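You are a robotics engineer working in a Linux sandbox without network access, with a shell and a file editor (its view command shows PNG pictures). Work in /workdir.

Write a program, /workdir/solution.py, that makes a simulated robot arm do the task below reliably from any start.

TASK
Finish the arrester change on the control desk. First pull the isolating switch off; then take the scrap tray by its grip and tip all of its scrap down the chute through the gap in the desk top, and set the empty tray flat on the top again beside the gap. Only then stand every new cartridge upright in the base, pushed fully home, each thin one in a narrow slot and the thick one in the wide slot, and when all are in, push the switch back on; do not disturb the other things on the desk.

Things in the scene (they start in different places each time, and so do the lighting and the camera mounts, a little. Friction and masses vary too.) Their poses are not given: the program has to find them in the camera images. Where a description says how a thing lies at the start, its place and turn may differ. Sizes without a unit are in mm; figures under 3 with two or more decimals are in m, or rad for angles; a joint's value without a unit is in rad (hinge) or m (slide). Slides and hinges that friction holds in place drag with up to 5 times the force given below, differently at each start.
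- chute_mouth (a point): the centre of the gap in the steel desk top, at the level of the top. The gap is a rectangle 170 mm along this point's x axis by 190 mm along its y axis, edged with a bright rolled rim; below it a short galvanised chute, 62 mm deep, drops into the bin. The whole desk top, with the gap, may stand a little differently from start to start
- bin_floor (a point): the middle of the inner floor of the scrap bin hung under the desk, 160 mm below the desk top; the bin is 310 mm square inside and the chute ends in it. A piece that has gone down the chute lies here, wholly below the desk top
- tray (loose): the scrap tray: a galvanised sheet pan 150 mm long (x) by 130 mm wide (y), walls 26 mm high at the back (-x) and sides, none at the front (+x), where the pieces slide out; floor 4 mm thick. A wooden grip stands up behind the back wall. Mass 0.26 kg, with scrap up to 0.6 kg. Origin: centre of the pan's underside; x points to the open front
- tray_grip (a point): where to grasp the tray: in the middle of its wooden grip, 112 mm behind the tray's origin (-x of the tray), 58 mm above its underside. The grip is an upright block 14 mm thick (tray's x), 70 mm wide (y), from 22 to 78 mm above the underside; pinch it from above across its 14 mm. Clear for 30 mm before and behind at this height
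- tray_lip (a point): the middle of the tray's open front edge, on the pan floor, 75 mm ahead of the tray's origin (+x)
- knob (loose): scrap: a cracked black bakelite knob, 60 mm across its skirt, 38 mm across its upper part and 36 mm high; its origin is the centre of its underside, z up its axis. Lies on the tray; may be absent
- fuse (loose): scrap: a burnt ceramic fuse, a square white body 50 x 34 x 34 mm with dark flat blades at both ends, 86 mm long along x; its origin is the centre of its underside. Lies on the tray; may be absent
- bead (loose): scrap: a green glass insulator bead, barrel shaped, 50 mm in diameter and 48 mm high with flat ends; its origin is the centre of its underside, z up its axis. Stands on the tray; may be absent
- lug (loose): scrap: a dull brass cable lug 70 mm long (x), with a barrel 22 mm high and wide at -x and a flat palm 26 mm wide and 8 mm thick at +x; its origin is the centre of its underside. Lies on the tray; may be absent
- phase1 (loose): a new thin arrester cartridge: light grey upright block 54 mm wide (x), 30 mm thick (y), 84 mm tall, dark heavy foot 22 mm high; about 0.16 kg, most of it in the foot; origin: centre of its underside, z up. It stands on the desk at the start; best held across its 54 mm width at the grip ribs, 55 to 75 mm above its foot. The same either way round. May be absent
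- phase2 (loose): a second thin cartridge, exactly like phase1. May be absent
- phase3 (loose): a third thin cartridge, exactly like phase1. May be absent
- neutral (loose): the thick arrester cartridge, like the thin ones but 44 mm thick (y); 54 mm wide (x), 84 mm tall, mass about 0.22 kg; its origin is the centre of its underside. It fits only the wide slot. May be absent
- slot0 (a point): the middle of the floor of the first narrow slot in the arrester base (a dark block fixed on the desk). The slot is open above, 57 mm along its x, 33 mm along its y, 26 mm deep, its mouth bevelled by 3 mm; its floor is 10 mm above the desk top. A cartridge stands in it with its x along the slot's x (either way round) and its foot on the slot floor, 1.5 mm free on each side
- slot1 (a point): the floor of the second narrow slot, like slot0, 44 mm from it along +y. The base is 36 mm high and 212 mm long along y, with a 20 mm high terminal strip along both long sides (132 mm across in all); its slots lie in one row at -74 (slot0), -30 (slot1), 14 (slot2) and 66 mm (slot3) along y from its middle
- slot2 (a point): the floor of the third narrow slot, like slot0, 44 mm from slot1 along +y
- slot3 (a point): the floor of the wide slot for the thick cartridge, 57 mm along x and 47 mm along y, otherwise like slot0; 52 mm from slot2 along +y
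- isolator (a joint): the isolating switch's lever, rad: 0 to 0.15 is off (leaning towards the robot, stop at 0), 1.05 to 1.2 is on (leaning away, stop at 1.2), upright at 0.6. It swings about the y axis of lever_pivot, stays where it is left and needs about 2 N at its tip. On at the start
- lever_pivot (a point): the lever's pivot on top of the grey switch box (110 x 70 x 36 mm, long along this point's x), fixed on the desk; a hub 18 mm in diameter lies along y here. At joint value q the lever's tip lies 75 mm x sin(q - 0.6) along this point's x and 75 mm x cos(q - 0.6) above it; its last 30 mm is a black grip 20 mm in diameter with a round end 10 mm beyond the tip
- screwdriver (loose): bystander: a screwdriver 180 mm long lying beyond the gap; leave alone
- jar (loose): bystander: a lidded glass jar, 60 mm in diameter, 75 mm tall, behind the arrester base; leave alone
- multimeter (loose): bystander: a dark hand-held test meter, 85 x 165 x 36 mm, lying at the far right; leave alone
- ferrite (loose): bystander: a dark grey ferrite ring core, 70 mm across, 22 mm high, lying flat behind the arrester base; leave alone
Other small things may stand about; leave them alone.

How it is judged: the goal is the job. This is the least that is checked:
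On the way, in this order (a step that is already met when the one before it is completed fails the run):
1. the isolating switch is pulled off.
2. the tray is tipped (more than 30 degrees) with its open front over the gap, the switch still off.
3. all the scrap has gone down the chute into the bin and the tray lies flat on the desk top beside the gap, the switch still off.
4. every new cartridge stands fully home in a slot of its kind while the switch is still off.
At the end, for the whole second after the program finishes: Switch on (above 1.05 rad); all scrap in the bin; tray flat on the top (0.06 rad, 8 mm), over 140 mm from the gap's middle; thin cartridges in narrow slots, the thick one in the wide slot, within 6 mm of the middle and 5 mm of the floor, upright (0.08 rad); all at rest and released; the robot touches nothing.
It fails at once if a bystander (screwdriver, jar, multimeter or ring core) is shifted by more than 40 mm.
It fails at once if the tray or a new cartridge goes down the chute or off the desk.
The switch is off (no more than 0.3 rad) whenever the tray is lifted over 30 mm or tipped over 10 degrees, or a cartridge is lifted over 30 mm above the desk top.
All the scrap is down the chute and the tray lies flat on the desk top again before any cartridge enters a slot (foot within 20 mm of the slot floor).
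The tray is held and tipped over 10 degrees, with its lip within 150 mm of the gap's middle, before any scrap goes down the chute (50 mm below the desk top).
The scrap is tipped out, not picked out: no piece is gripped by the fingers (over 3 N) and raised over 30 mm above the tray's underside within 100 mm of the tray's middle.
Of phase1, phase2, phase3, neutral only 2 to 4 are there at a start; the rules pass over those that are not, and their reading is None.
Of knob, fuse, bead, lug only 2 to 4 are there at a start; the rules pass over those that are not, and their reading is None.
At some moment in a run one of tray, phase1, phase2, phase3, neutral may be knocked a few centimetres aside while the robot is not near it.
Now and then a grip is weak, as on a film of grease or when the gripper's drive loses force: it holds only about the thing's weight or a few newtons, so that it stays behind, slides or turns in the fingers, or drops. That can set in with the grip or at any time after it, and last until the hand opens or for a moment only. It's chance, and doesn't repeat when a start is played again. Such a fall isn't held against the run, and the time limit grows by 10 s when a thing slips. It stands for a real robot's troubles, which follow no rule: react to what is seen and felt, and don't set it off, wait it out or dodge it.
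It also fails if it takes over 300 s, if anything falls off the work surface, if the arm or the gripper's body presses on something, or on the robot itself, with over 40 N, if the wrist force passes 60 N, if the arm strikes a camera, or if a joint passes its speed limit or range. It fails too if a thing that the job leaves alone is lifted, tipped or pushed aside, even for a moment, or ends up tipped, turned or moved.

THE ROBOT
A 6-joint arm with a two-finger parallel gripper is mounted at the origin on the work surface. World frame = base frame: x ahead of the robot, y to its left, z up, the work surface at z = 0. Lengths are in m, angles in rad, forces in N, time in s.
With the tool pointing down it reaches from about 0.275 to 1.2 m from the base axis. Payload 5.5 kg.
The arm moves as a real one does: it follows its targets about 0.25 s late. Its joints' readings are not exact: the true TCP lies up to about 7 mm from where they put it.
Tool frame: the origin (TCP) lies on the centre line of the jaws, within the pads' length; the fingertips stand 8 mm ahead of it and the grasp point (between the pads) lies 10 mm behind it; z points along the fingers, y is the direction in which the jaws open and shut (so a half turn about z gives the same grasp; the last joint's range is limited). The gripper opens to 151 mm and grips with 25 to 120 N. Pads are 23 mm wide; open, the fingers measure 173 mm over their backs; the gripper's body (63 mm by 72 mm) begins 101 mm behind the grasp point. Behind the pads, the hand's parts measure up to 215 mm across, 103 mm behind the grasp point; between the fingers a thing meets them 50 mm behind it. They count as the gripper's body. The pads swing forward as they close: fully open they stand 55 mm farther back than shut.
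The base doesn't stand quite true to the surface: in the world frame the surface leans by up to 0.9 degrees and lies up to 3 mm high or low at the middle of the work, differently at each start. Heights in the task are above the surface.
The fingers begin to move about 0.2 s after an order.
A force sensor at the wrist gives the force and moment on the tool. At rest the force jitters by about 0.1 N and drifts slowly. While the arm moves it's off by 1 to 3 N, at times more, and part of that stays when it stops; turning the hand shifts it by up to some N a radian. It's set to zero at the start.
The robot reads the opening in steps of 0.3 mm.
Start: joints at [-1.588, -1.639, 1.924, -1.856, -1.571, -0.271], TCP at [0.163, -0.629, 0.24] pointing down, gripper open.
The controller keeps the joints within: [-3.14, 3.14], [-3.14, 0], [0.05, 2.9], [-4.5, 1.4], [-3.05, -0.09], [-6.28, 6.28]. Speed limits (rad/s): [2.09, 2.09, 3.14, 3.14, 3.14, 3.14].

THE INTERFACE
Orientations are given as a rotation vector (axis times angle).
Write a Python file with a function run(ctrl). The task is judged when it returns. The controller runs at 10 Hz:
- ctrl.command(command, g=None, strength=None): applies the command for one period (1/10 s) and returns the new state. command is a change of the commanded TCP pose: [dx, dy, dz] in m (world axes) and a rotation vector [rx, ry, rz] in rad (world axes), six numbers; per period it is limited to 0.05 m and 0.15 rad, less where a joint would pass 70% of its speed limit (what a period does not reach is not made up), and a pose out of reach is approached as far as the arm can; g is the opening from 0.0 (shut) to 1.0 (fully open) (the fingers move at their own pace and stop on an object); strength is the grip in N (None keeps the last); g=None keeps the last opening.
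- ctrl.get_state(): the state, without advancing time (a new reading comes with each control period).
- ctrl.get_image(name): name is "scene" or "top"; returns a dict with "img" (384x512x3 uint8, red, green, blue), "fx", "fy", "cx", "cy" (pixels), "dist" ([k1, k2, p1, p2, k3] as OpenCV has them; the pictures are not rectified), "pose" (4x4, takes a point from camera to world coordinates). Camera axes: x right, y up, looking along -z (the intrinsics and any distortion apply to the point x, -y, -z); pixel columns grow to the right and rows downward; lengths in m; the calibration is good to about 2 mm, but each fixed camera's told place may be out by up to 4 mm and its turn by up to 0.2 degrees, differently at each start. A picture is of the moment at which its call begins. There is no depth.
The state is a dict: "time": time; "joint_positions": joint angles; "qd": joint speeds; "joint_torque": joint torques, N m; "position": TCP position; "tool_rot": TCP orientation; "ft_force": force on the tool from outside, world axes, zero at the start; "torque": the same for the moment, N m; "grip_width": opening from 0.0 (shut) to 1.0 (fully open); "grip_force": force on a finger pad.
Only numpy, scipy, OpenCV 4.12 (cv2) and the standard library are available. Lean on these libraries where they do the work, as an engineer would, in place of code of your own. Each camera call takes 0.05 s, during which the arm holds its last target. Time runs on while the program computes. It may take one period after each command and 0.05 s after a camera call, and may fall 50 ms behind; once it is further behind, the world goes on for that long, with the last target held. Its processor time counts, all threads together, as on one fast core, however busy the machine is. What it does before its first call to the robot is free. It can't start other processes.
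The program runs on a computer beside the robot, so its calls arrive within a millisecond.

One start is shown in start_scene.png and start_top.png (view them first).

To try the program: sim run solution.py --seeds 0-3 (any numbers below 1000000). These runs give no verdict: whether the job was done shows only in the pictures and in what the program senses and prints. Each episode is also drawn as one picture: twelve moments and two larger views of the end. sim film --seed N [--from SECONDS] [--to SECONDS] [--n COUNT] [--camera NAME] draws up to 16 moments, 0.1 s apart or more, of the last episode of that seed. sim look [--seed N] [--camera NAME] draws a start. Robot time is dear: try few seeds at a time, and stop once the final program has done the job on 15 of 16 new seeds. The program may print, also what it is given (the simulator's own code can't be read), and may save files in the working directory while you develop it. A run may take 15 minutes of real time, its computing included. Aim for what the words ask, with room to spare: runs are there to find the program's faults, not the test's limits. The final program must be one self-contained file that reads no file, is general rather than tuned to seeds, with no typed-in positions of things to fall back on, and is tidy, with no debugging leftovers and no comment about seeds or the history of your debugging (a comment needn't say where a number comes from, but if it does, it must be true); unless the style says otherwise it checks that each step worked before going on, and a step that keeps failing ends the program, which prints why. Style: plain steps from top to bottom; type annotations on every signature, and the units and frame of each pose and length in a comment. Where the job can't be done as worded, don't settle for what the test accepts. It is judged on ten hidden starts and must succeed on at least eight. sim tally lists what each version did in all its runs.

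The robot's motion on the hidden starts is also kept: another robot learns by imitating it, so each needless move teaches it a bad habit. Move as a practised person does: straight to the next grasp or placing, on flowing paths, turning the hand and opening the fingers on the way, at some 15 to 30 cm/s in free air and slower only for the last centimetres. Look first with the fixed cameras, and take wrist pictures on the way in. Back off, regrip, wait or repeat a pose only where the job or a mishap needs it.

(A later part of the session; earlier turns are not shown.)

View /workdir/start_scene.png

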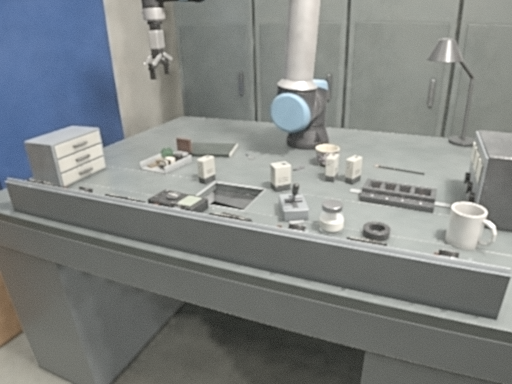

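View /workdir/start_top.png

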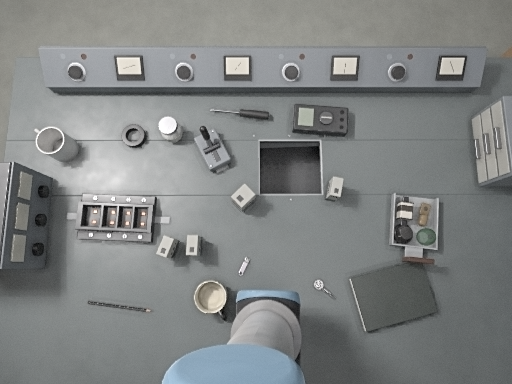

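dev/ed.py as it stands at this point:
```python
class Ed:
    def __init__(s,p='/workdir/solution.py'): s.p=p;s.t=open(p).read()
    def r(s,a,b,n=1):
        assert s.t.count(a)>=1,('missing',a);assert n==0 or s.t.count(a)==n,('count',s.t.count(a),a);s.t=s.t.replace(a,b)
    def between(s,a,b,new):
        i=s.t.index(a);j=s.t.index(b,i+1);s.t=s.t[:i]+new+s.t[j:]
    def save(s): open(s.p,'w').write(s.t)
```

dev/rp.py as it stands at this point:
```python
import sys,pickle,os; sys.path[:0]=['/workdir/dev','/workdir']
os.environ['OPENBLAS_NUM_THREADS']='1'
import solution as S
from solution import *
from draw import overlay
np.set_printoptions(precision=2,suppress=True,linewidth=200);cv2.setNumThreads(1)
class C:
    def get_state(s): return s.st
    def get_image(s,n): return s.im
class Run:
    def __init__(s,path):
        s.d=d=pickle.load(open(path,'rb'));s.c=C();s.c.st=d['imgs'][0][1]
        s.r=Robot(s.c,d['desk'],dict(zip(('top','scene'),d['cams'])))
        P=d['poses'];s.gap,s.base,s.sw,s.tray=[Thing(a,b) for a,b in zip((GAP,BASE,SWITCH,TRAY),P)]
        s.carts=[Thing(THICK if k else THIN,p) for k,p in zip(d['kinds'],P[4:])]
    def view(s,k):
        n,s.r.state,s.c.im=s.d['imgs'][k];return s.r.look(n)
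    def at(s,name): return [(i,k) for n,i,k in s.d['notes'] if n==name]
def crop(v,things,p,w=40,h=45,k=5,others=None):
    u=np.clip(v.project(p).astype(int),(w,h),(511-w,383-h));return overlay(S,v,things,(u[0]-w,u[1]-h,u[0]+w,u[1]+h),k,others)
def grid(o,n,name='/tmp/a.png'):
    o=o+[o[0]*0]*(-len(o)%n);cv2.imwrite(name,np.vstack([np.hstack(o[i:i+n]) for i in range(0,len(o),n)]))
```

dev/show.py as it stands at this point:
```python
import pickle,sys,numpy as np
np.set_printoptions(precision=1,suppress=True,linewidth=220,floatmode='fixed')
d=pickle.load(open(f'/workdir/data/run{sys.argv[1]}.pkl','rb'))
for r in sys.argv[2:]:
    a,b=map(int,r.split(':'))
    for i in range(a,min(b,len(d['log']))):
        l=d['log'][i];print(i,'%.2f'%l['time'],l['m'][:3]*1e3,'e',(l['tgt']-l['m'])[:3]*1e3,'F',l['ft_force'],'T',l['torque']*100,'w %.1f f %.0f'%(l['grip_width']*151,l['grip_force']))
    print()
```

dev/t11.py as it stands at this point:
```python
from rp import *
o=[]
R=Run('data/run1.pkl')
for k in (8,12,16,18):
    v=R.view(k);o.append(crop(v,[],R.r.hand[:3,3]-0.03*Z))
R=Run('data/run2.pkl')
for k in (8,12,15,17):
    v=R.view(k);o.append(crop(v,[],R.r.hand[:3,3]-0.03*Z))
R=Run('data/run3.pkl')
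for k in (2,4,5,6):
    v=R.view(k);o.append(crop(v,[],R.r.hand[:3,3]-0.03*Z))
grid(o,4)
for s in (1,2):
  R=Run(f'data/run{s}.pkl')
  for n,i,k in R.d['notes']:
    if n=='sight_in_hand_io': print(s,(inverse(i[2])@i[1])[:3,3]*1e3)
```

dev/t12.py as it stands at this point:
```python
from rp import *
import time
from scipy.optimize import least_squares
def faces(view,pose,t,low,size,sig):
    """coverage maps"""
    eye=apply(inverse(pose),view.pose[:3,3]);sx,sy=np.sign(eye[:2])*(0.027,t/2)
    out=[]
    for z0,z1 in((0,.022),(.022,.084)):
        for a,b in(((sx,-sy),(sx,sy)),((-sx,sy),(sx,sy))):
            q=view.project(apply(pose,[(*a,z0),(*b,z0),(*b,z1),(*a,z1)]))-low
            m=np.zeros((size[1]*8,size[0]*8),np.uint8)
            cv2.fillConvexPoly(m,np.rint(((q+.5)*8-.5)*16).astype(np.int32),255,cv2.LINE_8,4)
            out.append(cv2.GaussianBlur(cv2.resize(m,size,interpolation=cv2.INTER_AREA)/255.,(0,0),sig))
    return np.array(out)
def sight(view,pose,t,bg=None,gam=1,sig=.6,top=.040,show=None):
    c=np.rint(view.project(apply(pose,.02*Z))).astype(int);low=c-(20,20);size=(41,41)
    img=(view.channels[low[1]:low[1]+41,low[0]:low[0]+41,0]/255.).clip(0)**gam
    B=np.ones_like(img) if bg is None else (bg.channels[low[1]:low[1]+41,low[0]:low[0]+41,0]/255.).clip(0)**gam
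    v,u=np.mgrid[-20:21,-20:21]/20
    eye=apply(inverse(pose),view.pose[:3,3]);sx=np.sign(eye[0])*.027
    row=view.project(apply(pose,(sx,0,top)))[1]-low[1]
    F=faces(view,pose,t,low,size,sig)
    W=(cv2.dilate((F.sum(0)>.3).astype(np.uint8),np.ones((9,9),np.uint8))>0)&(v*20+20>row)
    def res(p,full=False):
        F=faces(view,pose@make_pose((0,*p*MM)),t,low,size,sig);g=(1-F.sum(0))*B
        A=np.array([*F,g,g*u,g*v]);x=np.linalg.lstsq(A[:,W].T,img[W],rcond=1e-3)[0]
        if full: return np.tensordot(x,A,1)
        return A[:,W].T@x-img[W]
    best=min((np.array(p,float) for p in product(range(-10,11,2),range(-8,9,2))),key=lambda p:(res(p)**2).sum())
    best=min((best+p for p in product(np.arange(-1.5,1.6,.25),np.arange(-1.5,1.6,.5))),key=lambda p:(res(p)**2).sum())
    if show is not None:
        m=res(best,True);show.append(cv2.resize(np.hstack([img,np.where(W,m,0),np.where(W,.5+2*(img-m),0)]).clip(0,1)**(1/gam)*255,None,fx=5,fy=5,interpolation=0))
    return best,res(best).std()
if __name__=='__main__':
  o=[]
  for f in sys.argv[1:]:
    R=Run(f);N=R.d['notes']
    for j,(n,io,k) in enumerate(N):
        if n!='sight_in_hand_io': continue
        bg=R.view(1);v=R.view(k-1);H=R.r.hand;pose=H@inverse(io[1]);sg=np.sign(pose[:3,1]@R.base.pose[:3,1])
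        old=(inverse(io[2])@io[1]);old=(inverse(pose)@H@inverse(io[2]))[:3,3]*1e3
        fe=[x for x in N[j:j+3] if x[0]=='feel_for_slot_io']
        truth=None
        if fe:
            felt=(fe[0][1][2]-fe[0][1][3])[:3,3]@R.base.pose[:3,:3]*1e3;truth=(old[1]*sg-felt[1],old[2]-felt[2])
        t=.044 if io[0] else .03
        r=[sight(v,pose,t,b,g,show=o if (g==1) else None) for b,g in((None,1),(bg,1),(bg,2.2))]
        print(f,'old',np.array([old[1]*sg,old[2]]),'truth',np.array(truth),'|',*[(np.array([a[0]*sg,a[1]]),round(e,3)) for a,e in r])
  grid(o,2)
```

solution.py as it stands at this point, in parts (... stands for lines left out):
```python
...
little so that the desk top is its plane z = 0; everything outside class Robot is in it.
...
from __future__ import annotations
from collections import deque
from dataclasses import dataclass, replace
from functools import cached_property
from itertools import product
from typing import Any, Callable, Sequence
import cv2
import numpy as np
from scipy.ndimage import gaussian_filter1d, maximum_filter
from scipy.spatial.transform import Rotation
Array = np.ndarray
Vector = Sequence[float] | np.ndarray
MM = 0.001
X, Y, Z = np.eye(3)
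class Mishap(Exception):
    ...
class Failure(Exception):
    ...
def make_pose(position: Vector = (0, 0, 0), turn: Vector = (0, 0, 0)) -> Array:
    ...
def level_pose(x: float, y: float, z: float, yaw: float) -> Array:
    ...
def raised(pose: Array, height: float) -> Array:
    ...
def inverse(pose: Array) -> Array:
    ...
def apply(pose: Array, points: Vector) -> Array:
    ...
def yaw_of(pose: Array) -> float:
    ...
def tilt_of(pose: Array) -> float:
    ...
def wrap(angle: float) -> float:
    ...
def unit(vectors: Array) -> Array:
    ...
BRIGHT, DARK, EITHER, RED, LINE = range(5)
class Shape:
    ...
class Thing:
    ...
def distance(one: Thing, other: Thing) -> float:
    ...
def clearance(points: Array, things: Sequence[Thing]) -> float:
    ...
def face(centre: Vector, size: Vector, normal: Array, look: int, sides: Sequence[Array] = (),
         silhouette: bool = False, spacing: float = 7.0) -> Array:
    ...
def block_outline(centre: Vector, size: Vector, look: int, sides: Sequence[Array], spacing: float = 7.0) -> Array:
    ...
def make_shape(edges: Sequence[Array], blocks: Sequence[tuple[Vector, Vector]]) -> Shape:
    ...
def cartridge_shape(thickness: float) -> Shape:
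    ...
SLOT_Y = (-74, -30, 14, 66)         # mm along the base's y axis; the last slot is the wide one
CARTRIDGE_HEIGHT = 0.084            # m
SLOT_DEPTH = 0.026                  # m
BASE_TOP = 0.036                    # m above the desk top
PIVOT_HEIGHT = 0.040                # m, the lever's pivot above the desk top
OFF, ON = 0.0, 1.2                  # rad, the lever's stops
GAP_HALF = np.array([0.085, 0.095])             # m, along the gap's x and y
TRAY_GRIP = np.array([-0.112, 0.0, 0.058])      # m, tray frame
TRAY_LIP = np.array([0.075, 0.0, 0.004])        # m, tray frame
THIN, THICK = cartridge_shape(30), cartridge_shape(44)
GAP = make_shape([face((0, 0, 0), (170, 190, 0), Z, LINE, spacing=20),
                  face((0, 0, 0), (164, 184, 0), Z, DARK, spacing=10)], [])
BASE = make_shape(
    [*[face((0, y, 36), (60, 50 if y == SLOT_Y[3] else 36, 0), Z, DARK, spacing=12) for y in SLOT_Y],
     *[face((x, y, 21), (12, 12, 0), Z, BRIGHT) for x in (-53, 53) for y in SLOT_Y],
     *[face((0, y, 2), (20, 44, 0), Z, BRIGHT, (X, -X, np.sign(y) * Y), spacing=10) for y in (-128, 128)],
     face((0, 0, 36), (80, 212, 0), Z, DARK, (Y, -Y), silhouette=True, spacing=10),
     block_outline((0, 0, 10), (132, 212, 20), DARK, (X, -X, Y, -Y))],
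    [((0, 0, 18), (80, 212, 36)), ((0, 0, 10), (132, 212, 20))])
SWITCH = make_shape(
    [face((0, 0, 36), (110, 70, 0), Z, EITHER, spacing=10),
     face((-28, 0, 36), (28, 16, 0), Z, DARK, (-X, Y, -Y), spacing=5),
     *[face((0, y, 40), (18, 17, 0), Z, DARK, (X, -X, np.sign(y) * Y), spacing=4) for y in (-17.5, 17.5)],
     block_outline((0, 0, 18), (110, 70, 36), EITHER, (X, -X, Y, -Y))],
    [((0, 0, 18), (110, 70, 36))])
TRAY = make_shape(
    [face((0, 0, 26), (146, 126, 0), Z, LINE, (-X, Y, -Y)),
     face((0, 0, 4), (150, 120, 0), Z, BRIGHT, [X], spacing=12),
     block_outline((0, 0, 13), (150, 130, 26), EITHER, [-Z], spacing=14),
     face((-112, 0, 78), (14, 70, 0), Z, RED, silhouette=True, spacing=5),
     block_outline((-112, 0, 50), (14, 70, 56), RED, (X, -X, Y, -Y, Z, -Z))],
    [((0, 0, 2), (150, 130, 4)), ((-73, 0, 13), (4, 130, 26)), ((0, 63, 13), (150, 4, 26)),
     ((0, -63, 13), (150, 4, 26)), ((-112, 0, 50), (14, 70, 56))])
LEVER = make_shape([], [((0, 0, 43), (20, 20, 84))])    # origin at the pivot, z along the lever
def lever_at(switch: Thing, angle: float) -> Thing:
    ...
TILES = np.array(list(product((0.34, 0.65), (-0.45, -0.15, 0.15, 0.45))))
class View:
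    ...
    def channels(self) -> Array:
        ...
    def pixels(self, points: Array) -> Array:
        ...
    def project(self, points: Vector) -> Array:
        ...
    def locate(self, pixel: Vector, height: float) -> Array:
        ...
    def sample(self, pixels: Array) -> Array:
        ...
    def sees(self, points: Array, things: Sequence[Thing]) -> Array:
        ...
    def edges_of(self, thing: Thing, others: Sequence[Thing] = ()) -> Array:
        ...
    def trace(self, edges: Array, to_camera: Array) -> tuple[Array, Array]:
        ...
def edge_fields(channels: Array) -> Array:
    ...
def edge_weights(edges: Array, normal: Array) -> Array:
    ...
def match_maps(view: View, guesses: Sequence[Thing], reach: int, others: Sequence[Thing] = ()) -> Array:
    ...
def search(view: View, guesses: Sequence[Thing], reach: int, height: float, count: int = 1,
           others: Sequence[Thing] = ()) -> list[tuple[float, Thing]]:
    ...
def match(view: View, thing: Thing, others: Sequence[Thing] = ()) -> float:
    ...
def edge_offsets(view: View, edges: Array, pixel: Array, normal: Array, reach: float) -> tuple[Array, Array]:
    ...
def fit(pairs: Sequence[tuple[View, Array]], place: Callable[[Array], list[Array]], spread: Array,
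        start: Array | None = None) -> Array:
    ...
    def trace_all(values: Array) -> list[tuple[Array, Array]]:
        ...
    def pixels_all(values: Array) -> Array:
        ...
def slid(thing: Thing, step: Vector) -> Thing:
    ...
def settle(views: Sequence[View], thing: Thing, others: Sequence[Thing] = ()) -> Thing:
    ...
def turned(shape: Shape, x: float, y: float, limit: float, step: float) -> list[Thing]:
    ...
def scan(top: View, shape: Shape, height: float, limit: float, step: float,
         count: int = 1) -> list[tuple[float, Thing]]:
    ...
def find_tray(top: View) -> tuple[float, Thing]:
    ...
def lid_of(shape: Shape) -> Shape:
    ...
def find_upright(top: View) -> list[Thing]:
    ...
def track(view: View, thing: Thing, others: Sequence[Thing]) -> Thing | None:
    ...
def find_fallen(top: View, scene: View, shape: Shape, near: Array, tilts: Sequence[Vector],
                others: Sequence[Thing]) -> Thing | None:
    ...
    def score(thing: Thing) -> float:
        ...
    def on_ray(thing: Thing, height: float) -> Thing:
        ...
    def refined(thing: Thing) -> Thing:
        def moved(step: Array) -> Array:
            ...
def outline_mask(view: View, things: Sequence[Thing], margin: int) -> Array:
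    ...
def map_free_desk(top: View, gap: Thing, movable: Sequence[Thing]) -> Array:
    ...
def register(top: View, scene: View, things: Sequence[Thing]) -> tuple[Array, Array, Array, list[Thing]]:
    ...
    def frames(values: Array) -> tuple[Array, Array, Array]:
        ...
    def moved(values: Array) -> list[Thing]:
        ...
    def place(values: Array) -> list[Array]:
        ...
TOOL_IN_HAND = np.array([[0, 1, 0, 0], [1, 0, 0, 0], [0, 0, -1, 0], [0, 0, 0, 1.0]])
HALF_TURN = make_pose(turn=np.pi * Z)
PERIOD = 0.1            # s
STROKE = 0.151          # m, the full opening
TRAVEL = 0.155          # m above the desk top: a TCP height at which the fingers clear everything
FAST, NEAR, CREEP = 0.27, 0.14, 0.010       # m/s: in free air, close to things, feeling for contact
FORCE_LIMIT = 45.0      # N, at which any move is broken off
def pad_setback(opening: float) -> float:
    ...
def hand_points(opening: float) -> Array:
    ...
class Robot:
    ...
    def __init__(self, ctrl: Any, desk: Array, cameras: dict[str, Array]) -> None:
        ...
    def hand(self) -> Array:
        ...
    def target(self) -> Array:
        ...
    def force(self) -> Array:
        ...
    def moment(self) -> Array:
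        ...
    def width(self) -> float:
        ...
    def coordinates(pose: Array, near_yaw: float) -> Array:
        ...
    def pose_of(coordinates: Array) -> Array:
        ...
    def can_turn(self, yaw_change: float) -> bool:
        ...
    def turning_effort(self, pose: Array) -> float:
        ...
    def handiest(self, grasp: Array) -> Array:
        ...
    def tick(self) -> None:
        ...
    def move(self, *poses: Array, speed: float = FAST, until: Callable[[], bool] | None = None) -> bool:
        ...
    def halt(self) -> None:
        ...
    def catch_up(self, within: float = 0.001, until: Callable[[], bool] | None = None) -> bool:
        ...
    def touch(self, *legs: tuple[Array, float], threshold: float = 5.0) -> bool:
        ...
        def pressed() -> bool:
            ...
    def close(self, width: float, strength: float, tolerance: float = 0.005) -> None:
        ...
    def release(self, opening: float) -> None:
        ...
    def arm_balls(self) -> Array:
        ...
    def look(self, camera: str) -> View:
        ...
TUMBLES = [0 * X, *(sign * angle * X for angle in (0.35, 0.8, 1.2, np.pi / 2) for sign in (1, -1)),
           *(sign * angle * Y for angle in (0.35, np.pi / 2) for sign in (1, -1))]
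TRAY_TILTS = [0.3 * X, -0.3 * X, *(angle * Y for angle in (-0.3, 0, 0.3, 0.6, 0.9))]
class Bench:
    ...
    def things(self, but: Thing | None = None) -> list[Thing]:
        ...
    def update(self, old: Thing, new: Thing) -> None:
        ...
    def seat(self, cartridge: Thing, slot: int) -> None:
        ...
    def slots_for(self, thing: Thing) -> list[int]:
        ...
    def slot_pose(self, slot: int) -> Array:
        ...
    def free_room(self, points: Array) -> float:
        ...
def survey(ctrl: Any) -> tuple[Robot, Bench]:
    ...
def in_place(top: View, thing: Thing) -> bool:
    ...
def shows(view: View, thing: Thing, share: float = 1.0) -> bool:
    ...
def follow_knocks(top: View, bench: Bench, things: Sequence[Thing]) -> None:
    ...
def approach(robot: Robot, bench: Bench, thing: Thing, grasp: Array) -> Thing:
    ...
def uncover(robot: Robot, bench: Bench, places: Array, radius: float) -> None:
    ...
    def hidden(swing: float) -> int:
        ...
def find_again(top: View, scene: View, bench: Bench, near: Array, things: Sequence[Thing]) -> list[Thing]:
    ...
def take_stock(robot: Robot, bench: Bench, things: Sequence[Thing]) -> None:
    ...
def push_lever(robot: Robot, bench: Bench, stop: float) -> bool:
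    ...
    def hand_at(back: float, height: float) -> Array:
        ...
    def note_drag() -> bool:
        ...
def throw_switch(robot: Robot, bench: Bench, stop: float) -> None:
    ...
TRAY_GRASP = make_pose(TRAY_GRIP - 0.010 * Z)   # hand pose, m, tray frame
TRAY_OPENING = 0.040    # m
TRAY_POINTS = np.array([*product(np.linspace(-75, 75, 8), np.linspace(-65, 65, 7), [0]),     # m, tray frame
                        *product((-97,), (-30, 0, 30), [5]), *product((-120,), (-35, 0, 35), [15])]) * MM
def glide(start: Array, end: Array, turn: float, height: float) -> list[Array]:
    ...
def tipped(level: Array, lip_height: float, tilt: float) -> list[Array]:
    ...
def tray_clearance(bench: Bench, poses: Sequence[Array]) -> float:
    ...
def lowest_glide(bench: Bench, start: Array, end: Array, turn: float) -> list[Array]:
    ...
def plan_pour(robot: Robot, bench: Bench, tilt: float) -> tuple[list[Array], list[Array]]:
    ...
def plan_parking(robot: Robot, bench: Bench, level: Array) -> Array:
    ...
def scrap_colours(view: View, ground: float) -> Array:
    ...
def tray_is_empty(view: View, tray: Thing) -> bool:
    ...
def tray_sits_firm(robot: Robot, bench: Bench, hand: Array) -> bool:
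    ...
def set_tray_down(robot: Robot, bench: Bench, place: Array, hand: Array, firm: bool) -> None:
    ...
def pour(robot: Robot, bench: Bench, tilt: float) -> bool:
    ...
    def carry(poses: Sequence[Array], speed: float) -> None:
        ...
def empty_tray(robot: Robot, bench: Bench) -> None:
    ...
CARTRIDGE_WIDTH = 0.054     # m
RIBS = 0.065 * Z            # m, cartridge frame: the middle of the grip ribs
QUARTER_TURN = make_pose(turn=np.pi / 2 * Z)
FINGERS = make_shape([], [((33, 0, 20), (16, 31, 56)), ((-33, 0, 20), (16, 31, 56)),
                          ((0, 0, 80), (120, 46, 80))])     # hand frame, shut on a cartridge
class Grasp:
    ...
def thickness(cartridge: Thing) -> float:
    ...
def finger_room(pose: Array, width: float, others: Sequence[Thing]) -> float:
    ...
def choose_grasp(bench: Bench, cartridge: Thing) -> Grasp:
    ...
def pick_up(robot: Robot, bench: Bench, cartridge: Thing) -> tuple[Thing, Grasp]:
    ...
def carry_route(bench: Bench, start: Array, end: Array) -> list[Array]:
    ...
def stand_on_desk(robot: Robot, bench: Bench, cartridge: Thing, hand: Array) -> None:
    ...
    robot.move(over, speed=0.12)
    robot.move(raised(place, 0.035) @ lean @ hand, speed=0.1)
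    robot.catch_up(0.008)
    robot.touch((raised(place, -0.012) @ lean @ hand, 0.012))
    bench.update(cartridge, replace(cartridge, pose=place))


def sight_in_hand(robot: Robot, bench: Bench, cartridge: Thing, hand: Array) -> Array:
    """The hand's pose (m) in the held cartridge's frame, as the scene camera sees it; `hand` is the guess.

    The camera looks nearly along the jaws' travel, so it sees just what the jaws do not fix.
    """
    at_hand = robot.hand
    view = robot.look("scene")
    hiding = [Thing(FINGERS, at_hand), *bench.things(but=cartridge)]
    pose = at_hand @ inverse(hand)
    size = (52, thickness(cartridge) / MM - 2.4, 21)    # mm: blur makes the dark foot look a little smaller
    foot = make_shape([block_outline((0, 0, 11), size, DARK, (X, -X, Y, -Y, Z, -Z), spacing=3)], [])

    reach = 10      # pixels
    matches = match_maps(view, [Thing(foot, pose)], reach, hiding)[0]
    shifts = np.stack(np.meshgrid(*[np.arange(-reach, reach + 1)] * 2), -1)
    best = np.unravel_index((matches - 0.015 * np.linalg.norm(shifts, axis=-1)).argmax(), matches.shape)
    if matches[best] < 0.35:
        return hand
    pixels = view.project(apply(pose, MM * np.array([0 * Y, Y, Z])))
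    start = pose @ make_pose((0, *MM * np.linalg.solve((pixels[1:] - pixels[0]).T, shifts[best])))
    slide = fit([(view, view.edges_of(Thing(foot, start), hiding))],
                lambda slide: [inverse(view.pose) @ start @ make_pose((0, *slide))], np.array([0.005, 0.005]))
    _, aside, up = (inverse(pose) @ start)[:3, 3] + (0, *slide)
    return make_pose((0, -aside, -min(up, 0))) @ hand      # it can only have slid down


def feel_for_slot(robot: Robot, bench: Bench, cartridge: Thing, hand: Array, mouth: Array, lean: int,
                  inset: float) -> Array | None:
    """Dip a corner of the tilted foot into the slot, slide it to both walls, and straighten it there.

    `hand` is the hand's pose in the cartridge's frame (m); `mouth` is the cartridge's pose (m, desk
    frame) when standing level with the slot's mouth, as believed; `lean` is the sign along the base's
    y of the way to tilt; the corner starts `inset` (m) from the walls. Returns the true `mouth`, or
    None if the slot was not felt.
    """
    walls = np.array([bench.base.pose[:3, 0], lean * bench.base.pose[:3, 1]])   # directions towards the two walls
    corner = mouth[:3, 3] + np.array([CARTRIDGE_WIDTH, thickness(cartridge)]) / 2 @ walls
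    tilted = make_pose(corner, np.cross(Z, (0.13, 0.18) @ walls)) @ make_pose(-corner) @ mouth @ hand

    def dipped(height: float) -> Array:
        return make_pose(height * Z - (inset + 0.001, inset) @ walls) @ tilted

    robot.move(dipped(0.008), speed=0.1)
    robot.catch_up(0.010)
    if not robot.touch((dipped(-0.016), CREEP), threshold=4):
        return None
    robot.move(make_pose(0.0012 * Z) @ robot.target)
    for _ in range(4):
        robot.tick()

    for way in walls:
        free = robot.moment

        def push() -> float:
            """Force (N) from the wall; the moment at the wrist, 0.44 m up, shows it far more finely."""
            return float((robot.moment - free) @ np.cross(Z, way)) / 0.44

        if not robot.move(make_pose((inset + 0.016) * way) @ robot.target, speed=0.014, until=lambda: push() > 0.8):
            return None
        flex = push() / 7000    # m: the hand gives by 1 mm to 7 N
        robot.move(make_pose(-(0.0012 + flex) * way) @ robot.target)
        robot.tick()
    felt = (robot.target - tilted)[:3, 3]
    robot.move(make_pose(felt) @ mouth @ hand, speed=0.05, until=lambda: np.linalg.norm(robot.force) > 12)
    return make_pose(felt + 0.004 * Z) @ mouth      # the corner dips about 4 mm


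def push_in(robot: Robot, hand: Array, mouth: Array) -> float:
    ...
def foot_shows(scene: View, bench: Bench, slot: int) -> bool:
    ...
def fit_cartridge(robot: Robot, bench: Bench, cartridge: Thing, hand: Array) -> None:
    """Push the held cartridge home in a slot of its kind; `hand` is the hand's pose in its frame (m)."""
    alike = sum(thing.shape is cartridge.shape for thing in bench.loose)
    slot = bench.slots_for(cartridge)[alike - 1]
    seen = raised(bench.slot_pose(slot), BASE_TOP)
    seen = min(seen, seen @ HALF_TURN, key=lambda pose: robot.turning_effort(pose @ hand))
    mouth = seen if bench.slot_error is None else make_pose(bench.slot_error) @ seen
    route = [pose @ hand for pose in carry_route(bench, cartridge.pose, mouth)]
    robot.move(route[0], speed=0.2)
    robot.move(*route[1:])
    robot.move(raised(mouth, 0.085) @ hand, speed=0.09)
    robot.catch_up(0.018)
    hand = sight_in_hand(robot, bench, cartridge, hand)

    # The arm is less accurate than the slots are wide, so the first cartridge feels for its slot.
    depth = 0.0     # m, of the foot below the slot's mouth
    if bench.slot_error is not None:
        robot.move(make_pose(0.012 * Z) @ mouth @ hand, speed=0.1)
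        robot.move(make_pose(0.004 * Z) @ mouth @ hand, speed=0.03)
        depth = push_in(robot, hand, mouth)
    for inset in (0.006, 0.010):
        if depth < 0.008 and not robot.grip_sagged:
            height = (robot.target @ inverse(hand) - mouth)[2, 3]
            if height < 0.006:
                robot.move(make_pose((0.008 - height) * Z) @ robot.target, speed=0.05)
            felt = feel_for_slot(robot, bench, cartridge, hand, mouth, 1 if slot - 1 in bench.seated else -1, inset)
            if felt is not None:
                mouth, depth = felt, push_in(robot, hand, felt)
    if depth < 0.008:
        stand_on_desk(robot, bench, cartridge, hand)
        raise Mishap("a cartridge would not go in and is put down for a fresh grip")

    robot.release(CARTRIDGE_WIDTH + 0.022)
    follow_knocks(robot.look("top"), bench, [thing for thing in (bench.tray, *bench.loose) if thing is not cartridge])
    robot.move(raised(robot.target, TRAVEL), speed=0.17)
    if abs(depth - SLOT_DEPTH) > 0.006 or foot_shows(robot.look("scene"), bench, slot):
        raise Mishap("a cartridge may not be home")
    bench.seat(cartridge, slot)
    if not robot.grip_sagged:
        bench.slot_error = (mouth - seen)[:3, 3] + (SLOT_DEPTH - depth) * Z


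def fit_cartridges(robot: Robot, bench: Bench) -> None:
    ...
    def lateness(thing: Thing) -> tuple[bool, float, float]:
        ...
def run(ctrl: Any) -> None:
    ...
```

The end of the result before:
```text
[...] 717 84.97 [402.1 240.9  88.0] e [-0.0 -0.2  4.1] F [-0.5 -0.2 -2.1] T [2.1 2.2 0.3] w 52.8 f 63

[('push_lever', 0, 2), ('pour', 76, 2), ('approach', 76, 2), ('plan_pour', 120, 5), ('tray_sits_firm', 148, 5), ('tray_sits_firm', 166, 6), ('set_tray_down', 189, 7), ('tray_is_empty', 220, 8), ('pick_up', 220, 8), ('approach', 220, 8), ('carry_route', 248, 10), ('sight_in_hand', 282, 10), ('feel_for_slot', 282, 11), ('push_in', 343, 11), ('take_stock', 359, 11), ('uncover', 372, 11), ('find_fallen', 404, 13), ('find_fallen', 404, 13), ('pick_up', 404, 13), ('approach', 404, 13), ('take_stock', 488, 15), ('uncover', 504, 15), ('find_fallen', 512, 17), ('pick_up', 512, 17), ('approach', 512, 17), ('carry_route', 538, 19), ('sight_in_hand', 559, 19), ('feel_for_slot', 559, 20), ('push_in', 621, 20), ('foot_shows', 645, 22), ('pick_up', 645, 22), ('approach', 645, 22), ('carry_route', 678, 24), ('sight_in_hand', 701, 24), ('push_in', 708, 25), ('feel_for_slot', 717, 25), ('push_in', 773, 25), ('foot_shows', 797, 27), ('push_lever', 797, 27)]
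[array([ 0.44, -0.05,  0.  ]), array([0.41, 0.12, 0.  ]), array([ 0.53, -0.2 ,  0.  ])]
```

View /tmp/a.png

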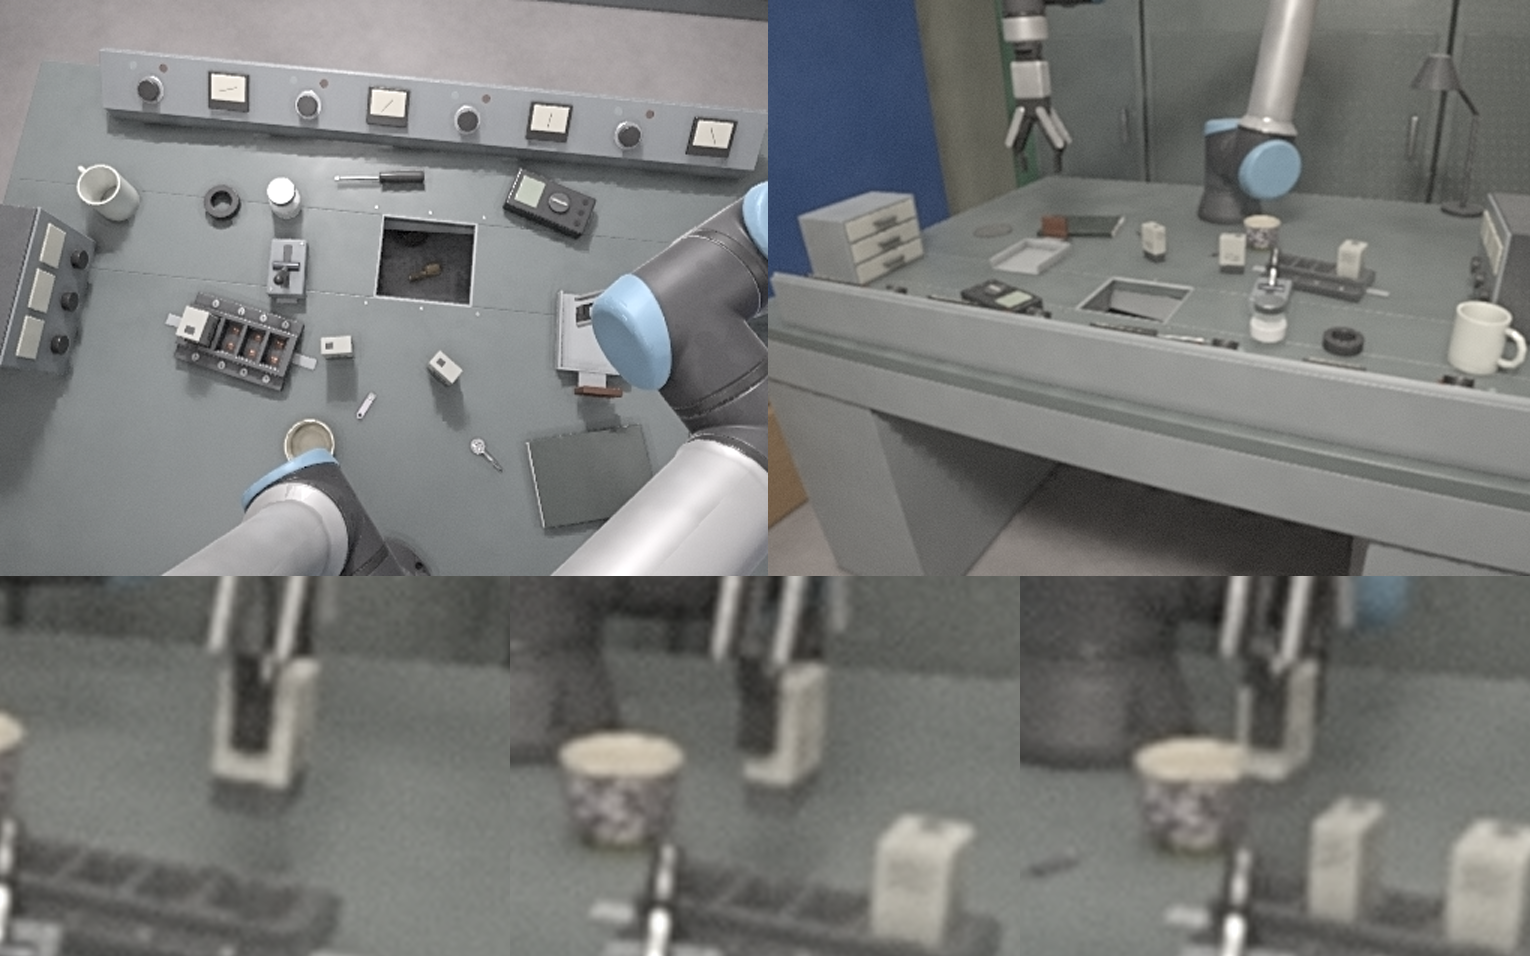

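```bash
cd /workdir && python3 - <<'E'
import sys; sys.path.insert(0,'dev')
from ed import Ed
e=Ed()
e.between('def sight_in_hand','def feel_for_slot','''def look_behind(robot: Robot, cartridge: Thing) -> Array:
    """The scene picture's brightness with the fingers and the cartridge, just gripped, painted out."""
    view = robot.look("scene")
    mask = outline_mask(view, [Thing(FINGERS, robot.hand), cartridge], 2)
    return cv2.inpaint(view.channels[..., 0].astype(np.uint8), mask.astype(np.uint8), 2, cv2.INPAINT_TELEA)


def draw_sides(view: View, cartridge: Thing, corner: Array, size: int, zoom: int) -> Array:
    """How far each of four faces covers a square of the picture: the foot's and the body's two that show.

    The square has `size` pixels each way from the pixel `corner`, and is drawn `zoom` times as finely.
    """
    x, y = np.sign(apply(inverse(cartridge.pose), view.pose[:3, 3])[:2]) * cartridge.shape.boxes[0, 1, :2]
    layers = np.zeros((4, size * zoom, size * zoom), np.uint8)
    for layer, ((low, high), far) in zip(layers, product(((0, 0.022), (0.022, 0.084)), ((x, -y), (-x, y)))):
        pixels = view.project(apply(cartridge.pose, [(*far, low), (x, y, low), (x, y, high), (*far, high)]))
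        cv2.fillConvexPoly(layer, np.rint((pixels - corner) * zoom * 16).astype(np.int32), 255, shift=4)
    return cv2.GaussianBlur(cv2.merge(list(layers)), (0, 0), 0.7 * zoom) / np.float32(255)


def sight_in_hand(robot: Robot, cartridge: Thing, hand: Array, behind: Array) -> Array:
    """The hand's pose (m) in the held cartridge's frame, as the scene camera sees it; `hand` is the guess.

    The camera looks nearly along the jaws' travel, so it sees just what the jaws do not fix. A drawing
    of the part below the fingers is slid over the picture `behind` until the two give the new picture.
    """
    pose = robot.hand @ inverse(hand)
    view = robot.look("scene")
    zoom, size = 8, 64
    corner = np.rint(view.project(pose[:3, 3])).astype(int) - size // 2
    drawing = draw_sides(view, replace(cartridge, pose=pose), corner, size, zoom)
    left, _ = view.project(apply(pose, list(product(*cartridge.shape.boxes[0].T)))).min(0)
    tips = view.project(apply(pose @ hand, hand_points(CARTRIDGE_WIDTH)))[:, 1].max()
    first = np.rint([left - 5, tips + 3]).astype(int)
    last = 2 * corner + size - first * (1, 0) + np.array([0, 14 - corner[1] - size // 2])
    pixels = np.array(list(product(range(first[0], last[0]), range(first[1], last[1]))))
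    seen, ground = (picture[pixels[:, 1], pixels[:, 0]] for picture in (view.channels[..., 0], behind))
    shading = ground[:, None] / 128 * np.c_[np.ones(len(pixels)), (pixels - pixels.mean(0)) / 10]

    def misfit(shift: Array) -> float:
        """Mean square error with the drawing shifted by (column, row) in its own fine pixels."""
        columns, rows = ((pixels - corner) * zoom - shift).clip(0, size * zoom - 1).T
        cover = drawing[rows, columns]
        parts = np.c_[cover, (1 - cover.sum(1, keepdims=True)) * shading]
        levels = np.linalg.solve(parts.T @ parts + 1e-3 * np.eye(7), parts.T @ seen)
        return float(np.mean((parts @ levels - seen) ** 2)) if levels[0] < levels[2] else np.inf

    shift = min(zoom * np.array(list(product(range(-4, 5), range(-2, 10)))), key=misfit)
    for step in (4, 2, 1, 1):
        shift = min(shift + step * np.array(list(product((0, -1, 1), repeat=2))), key=misfit)
    origin, along_y, along_z = view.project(apply(pose, MM * np.array([0 * Y, Y, Z])))
    aside, up = MM * np.linalg.solve(np.transpose([along_y - origin, along_z - origin]), shift / zoom)
    global DBG; DBG=(pixels,seen,misfit(shift),up)
    return make_pose((0, -aside, -min(up, 0))) @ hand      # it can only have slid down


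''')
e.r("    hand = sight_in_hand(robot, bench, cartridge, hand)","    hand = sight_in_hand(robot, cartridge, hand, behind)")
e.r("    alike = sum(","    behind = look_behind(robot, cartridge)\n    alike = sum(")
e.save()
E
cat > dev/t15.py <<'E'
from rp import *
import time
o=[]
for f in sys.argv[1:]:
    R=Run(f);N=R.d['notes']
    for j,(n,io,k) in enumerate(N):
        if n!='sight_in_hand_io': continue
        kb=max(q for q in range(k-1) if R.d['imgs'][q][0]=='scene');R.view(kb)
        shape=THICK if io[0] else THIN
        c=min(R.carts,key=lambda c:np.linalg.norm(c.pose[:2,3]-R.r.hand[:2,3]))
        t0=time.time();beh=look_behind(R.r,c);t1=time.time()
        v=R.view(k-1);H=R.r.hand;pose=H@inverse(io[1]);sg=np.sign(pose[:3,1]@R.base.pose[:3,1])
        t2=time.time();h=sight_in_hand(R.r,Thing(shape,pose),io[1],beh);t3=time.time()
        new=(inverse(pose)@H@inverse(h))[:3,3]*1e3
        old=(inverse(pose)@H@inverse(io[2]))[:3,3]*1e3
        fe=[x for x in N[j:j+5] if x[0]=='feel_for_slot_io'];truth=np.nan
        if fe and fe[0][1][2] is not None:
            seen=R.base.pose;felt=apply(inverse(R.base.pose),fe[0][1][2][:3,3])*1e3
            truth=old[1]*sg-(felt[1]-min(SLOT_Y,key=lambda y:abs(y-felt[1])))
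        px,seen,mf,up=S.DBG
        print(f,io[0],'old %.1f new %.1f truth %.1f | d_old %.1f d_new %.1f  up %.1f rms %.1f  ms %.0f %.0f'%(old[1]*sg,new[1]*sg,truth,old[1]*sg-truth,new[1]*sg-truth,up*1e3,mf**.5,(t1-t0)*1e3,(t3-t2)*1e3))
        v.shot['img']=v.shot['img'].copy();v.shot['img'][px[:,1],px[:,0],2]//=2
        o.append(crop(v,[Thing(shape,H@inverse(h)@make_pose(max(up,0)*Z))],pose[:3,3]+.02*Z,25,25,5))
grid(o,6)
E
python3 dev/t15.py data/b2/run{1,2,4,5,6,7}.pkl
```

View /tmp/a.png

```text
data/b2/run1.pkl False old -5.2 new -6.3 truth -2.0 | d_old -3.2 d_new -4.3  up 2.7 rms 10.3  ms 5 24
data/b2/run1.pkl False old -2.1 new -2.7 truth 1.9 | d_old -4.0 d_new -4.6  up 6.2 rms 11.3  ms 3 21
data/b2/run1.pkl True old 5.4 new 5.0 truth nan | d_old nan d_new nan  up 4.9 rms 13.0  ms 4 22
data/b2/run2.pkl False old -3.8 new -5.8 truth -2.5 | d_old -1.3 d_new -3.3  up -0.5 rms 9.0  ms 4 20
data/b2/run2.pkl False old -2.8 new -4.4 truth -1.6 | d_old -1.3 d_new -2.8  up -0.7 rms 9.1  ms 4 21
data/b2/run4.pkl False old 4.0 new 4.3 truth 3.7 | d_old 0.3 d_new 0.6  up 6.8 rms 28.9  ms 3 17
data/b2/run4.pkl False old -5.6 new -4.8 truth -6.6 | d_old 1.0 d_new 1.8  up 6.2 rms 26.3  ms 3 18
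data/b2/run5.pkl False old 2.5 new 3.6 truth 1.4 | d_old 1.1 d_new 2.1  up 1.9 rms 9.4  ms 3 18
data/b2/run5.pkl False old -2.8 new -3.5 truth nan | d_old nan d_new nan  up 1.4 rms 10.7  ms 3 18
data/b2/run5.pkl True old 2.2 new 1.4 truth nan | d_old nan d_new nan  up 1.8 rms 14.4  ms 3 19
data/b2/run5.pkl False old -6.3 new -5.0 truth -6.1 | d_old -0.2 d_new 1.1  up 1.5 rms 12.5  ms 3 17
data/b2/run6.pkl True old 2.6 new 2.6 truth 2.7 | d_old -0.1 d_new -0.1  up 3.0 rms 11.0  ms 2 19
data/b2/run6.pkl False old 2.4 new 2.2 truth nan | d_old nan d_new nan  up 4.5 rms 10.3  ms 3 16
data/b2/run6.pkl False old -5.7 new -6.8 truth nan | d_old nan d_new nan  up 3.9 rms 11.3  ms 3 16
data/b2/run6.pkl False old 1.5 new 2.2 truth nan | d_old nan d_new nan  up 3.4 rms 12.0  ms 2 16
data/b2/run7.pkl True old -0.1 new 0.7 truth -3.2 | d_old 3.2 d_new 3.9  up 0.9 rms 6.3  ms 3 18
data/b2/run7.pkl False old 6.9 new 7.4 truth 3.6 | d_old 3.2 d_new 3.8  up 1.3 rms 5.3  ms 3 17
data/b2/run7.pkl False old -0.0 new -2.6 truth -8.0 | d_old 8.0 d_new 5.4  up 0.9 rms 7.7  ms 2 17
```

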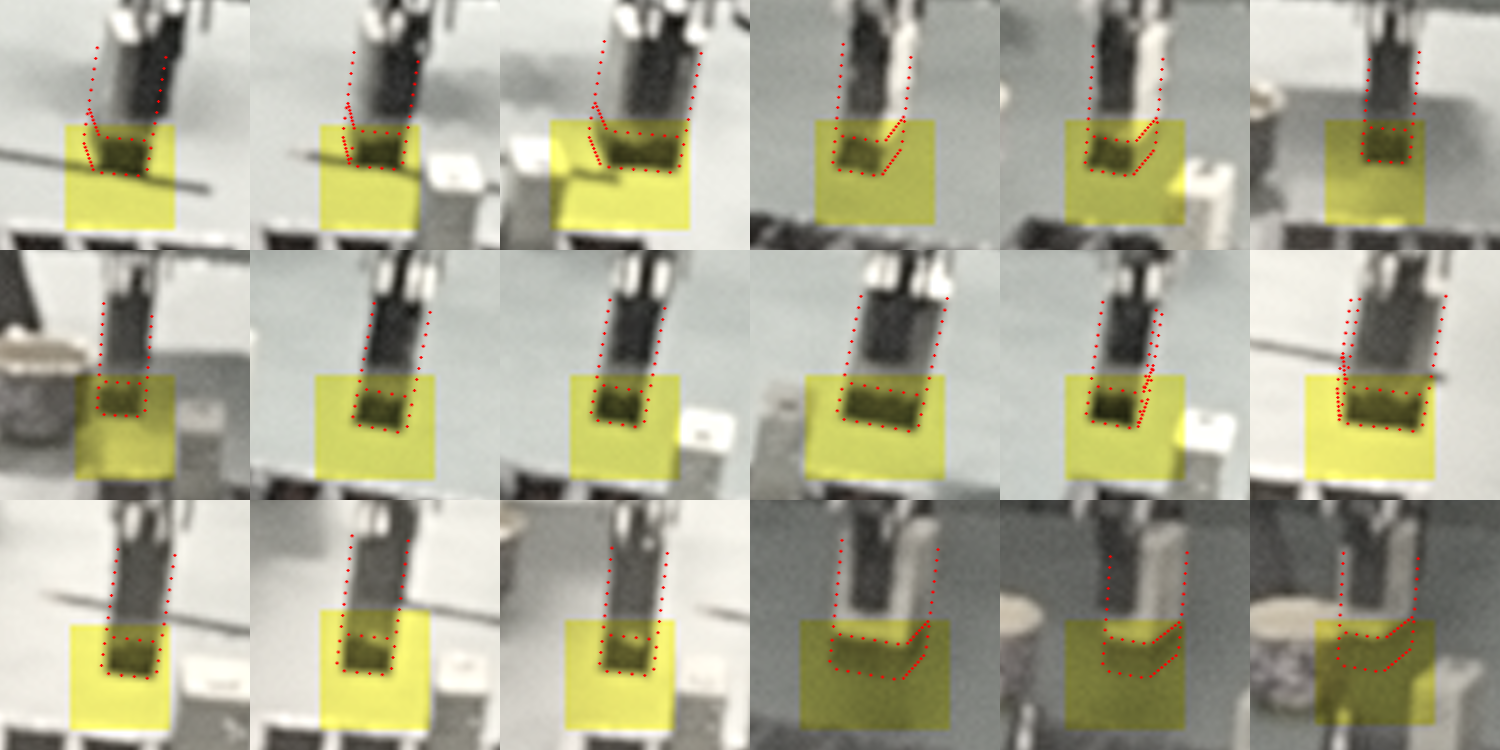

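```bash
cd /workdir && cat > dev/t13.py <<'E'
from rp import *
for s in sys.argv[1:]:
    R=Run(s);L=R.d['log'];out=[]
    st=[i for i,k in R.at('push_lever')]
    for j,i in enumerate(st):
        sg=-1 if j==0 else 1
        seg=[l for l in (L[i:i+120] if j else L[i:R.at('pour')[0][0]]) if 'm' in l]
        on=R.sw.pose[:3,0]*sg
        F=np.array([l['ft_force'] for l in seg]);P=np.array([(l['m'][:3]-R.sw.pose[:3,3])@on if l['m'][2]<.11 and l['g']==0 else -1 for l in seg])
        k=P.argmax()
        out.append((round(P[k]*1e3,1),round(seg[k]['m'][2]*1e3,1),round(np.linalg.norm(F[k-3:k+3],axis=1).max()),round(np.linalg.norm(F[:k-3],axis=1).max())))
    print(s,[tuple(map(float,o)) for o in out])
E
python3 dev/t13.py data/b2/run?.pkl; python3 dev/show.py 4 45:72 | cut -c1-120
```

```text
data/b2/run1.pkl [(10.6, 101.3, 21.0, 7.0)]
data/b2/run2.pkl [(17.2, 99.5, 26.0, 13.0)]
data/b2/run3.pkl [(11.3, 100.8, 16.0, 6.0)]
data/b2/run4.pkl [(9.3, 102.3, 27.0, 18.0), (20.0, 99.4, 58.0, 20.0)]
data/b2/run5.pkl [(12.2, 100.8, 19.0, 10.0), (16.4, 99.6, 55.0, 11.0)]
data/b2/run6.pkl [(10.0, 101.6, 22.0, 9.0), (18.0, 99.0, 51.0, 11.0)]
data/b2/run7.pkl [(10.4, 101.3, 20.0, 9.0), (19.5, 98.5, 59.0, 12.0)]
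45 6.02 [764.2  68.9  98.6] e [-7.7  2.2 -2.2] F [0.7 0.3 0.1] T [ -21.3 -101.7   -0.8] w -0.0 f 0
46 6.12 [761.2  69.7  97.3] e [-8.5  2.4  0.7] F [ 0.5  0.2 -0.7] T [-22.3 -99.8  -0.4] w -0.0 f 0
47 6.22 [757.7  70.7  97.3] e [-8.7  2.4  2.8] F [ 1.1  0.5 -0.0] T [-21.3 -99.3   0.4] w -0.0 f 0
48 6.32 [754.0  71.7  98.3] e [-8.8  2.4  4.2] F [ 0.0 -0.3  0.2] T [-21.4 -96.6   0.8] w -0.0 f 0
49 6.42 [750.4  72.7 100.0] e [-9.6  2.6  4.6] F [ 0.8 -0.2 -0.4] T [ -24.4 -111.7   -0.7] w -0.0 f 0
50 6.52 [747.1  73.6 102.0] e [-11.8   3.2   4.4] F [ 8.6 -1.4 -1.6] T [ -98.6 -406.5   -3.2] w -0.0 f 4
51 6.62 [743.2  74.6 104.3] e [-14.0   3.8   3.6] F [10.8 -2.6  2.7] T [-121.0 -443.8    0.4] w -0.0 f 5
52 6.72 [738.7  75.8 106.7] e [-16.6   4.5   2.1] F [13.7 -3.7  7.2] T [-144.5 -472.8    5.4] w 0.0 f 5
53 6.82 [732.9  77.4 108.3] e [-17.9   4.8   0.6] F [12.5 -2.6  6.3] T [-130.2 -451.4    2.5] w 0.0 f 5
54 6.92 [726.5  79.2 109.3] e [-18.6   5.0  -0.8] F [12.8 -2.9  9.3] T [-127.8 -430.7    3.4] w 0.0 f 5
55 7.02 [719.7  81.0 109.7] e [-17.7   4.8  -2.2] F [12.4 -3.2 10.5] T [-118.6 -383.3    6.2] w 0.0 f 5
56 7.12 [713.2  82.8 109.7] e [-15.8   4.2  -3.0] F [10.9 -3.2 11.0] T [-106.8 -330.2    6.3] w 0.0 f 5
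57 7.22 [707.2  84.4 109.0] e [-13.1   3.5  -3.2] F [ 9.5 -3.1 11.6] T [ -86.9 -287.0    4.0] w 0.0 f 6
58 7.32 [702.4  85.7 108.4] e [-10.4   2.8  -3.4] F [ 9.5 -2.8 14.9] T [ -83.9 -225.4    8.4] w -0.0 f 6
59 7.42 [698.5  86.8 107.7] e [-8.7  2.3 -3.5] F [ 7.6 -2.0 14.3] T [ -74.3 -180.7    9.9] w -0.0 f 6
60 7.52 [695.4  87.6 106.9] e [-7.6  2.0 -3.4] F [ 6.1 -2.5 14.9] T [ -66.2 -147.1   11.2] w -0.0 f 6
61 7.62 [692.9  88.3 106.1] e [-6.8  1.8 -3.2] F [ 6.0 -2.1 15.5] T [ -60.4 -116.3   11.6] w -0.0 f 6
62 7.72 [690.6  88.9 105.4] e [-6.2  1.6 -3.1] F [ 5.3 -2.2 16.8] T [-53.3 -63.0  13.2] w 0.0 f 6
63 7.82 [688.6  89.4 104.7] e [-5.7  1.5 -2.9] F [ 5.2 -2.2 16.4] T [-51.7 -39.2  14.0] w 0.0 f 6
64 7.92 [686.8  89.9 104.1] e [-5.3  1.4 -2.7] F [ 4.8 -1.2 16.2] T [-50.5 -34.0  14.9] w 0.0 f 6
65 8.02 [685.1  90.4 103.4] e [-5.1  1.3 -2.6] F [ 4.2 -1.6 15.3] T [-55.0 -45.8  15.6] w 0.0 f 6
66 8.12 [683.5  90.8 102.9] e [-5.0  1.3 -2.5] F [ 4.6 -2.0 13.2] T [-61.8 -72.8  14.8] w 0.0 f 5
67 8.22 [682.0  91.2 102.3] e [-4.9  1.3 -2.4] F [ 5.4 -1.9 12.6] T [ -72.4 -123.6   13.7] w -0.0 f 6
68 8.32 [681.4  91.3 102.2] e [-5.8  1.6 -2.8] F [12.9 -3.6 15.2] T [-143.0 -360.5   16.4] w 0.0 f 10
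69 8.42 [680.9  91.5 102.2] e [-6.8  1.8 -3.2] F [18.7 -5.6 15.9] T [-205.6 -587.2   14.9] w 0.0 f 13
70 8.52 [680.6  91.6 102.3] e [ 2.2 -0.6  2.7] F [22.2 -6.5 13.3] T [-248.5 -762.8   13.8] w 0.0 f 13
71 8.62 [681.1  91.3 103.1] e [ 3.7 -0.8  8.1] F [14.9 -4.4 -2.8] T [-206.0 -663.1    9.2] w 0.0 f 5
```

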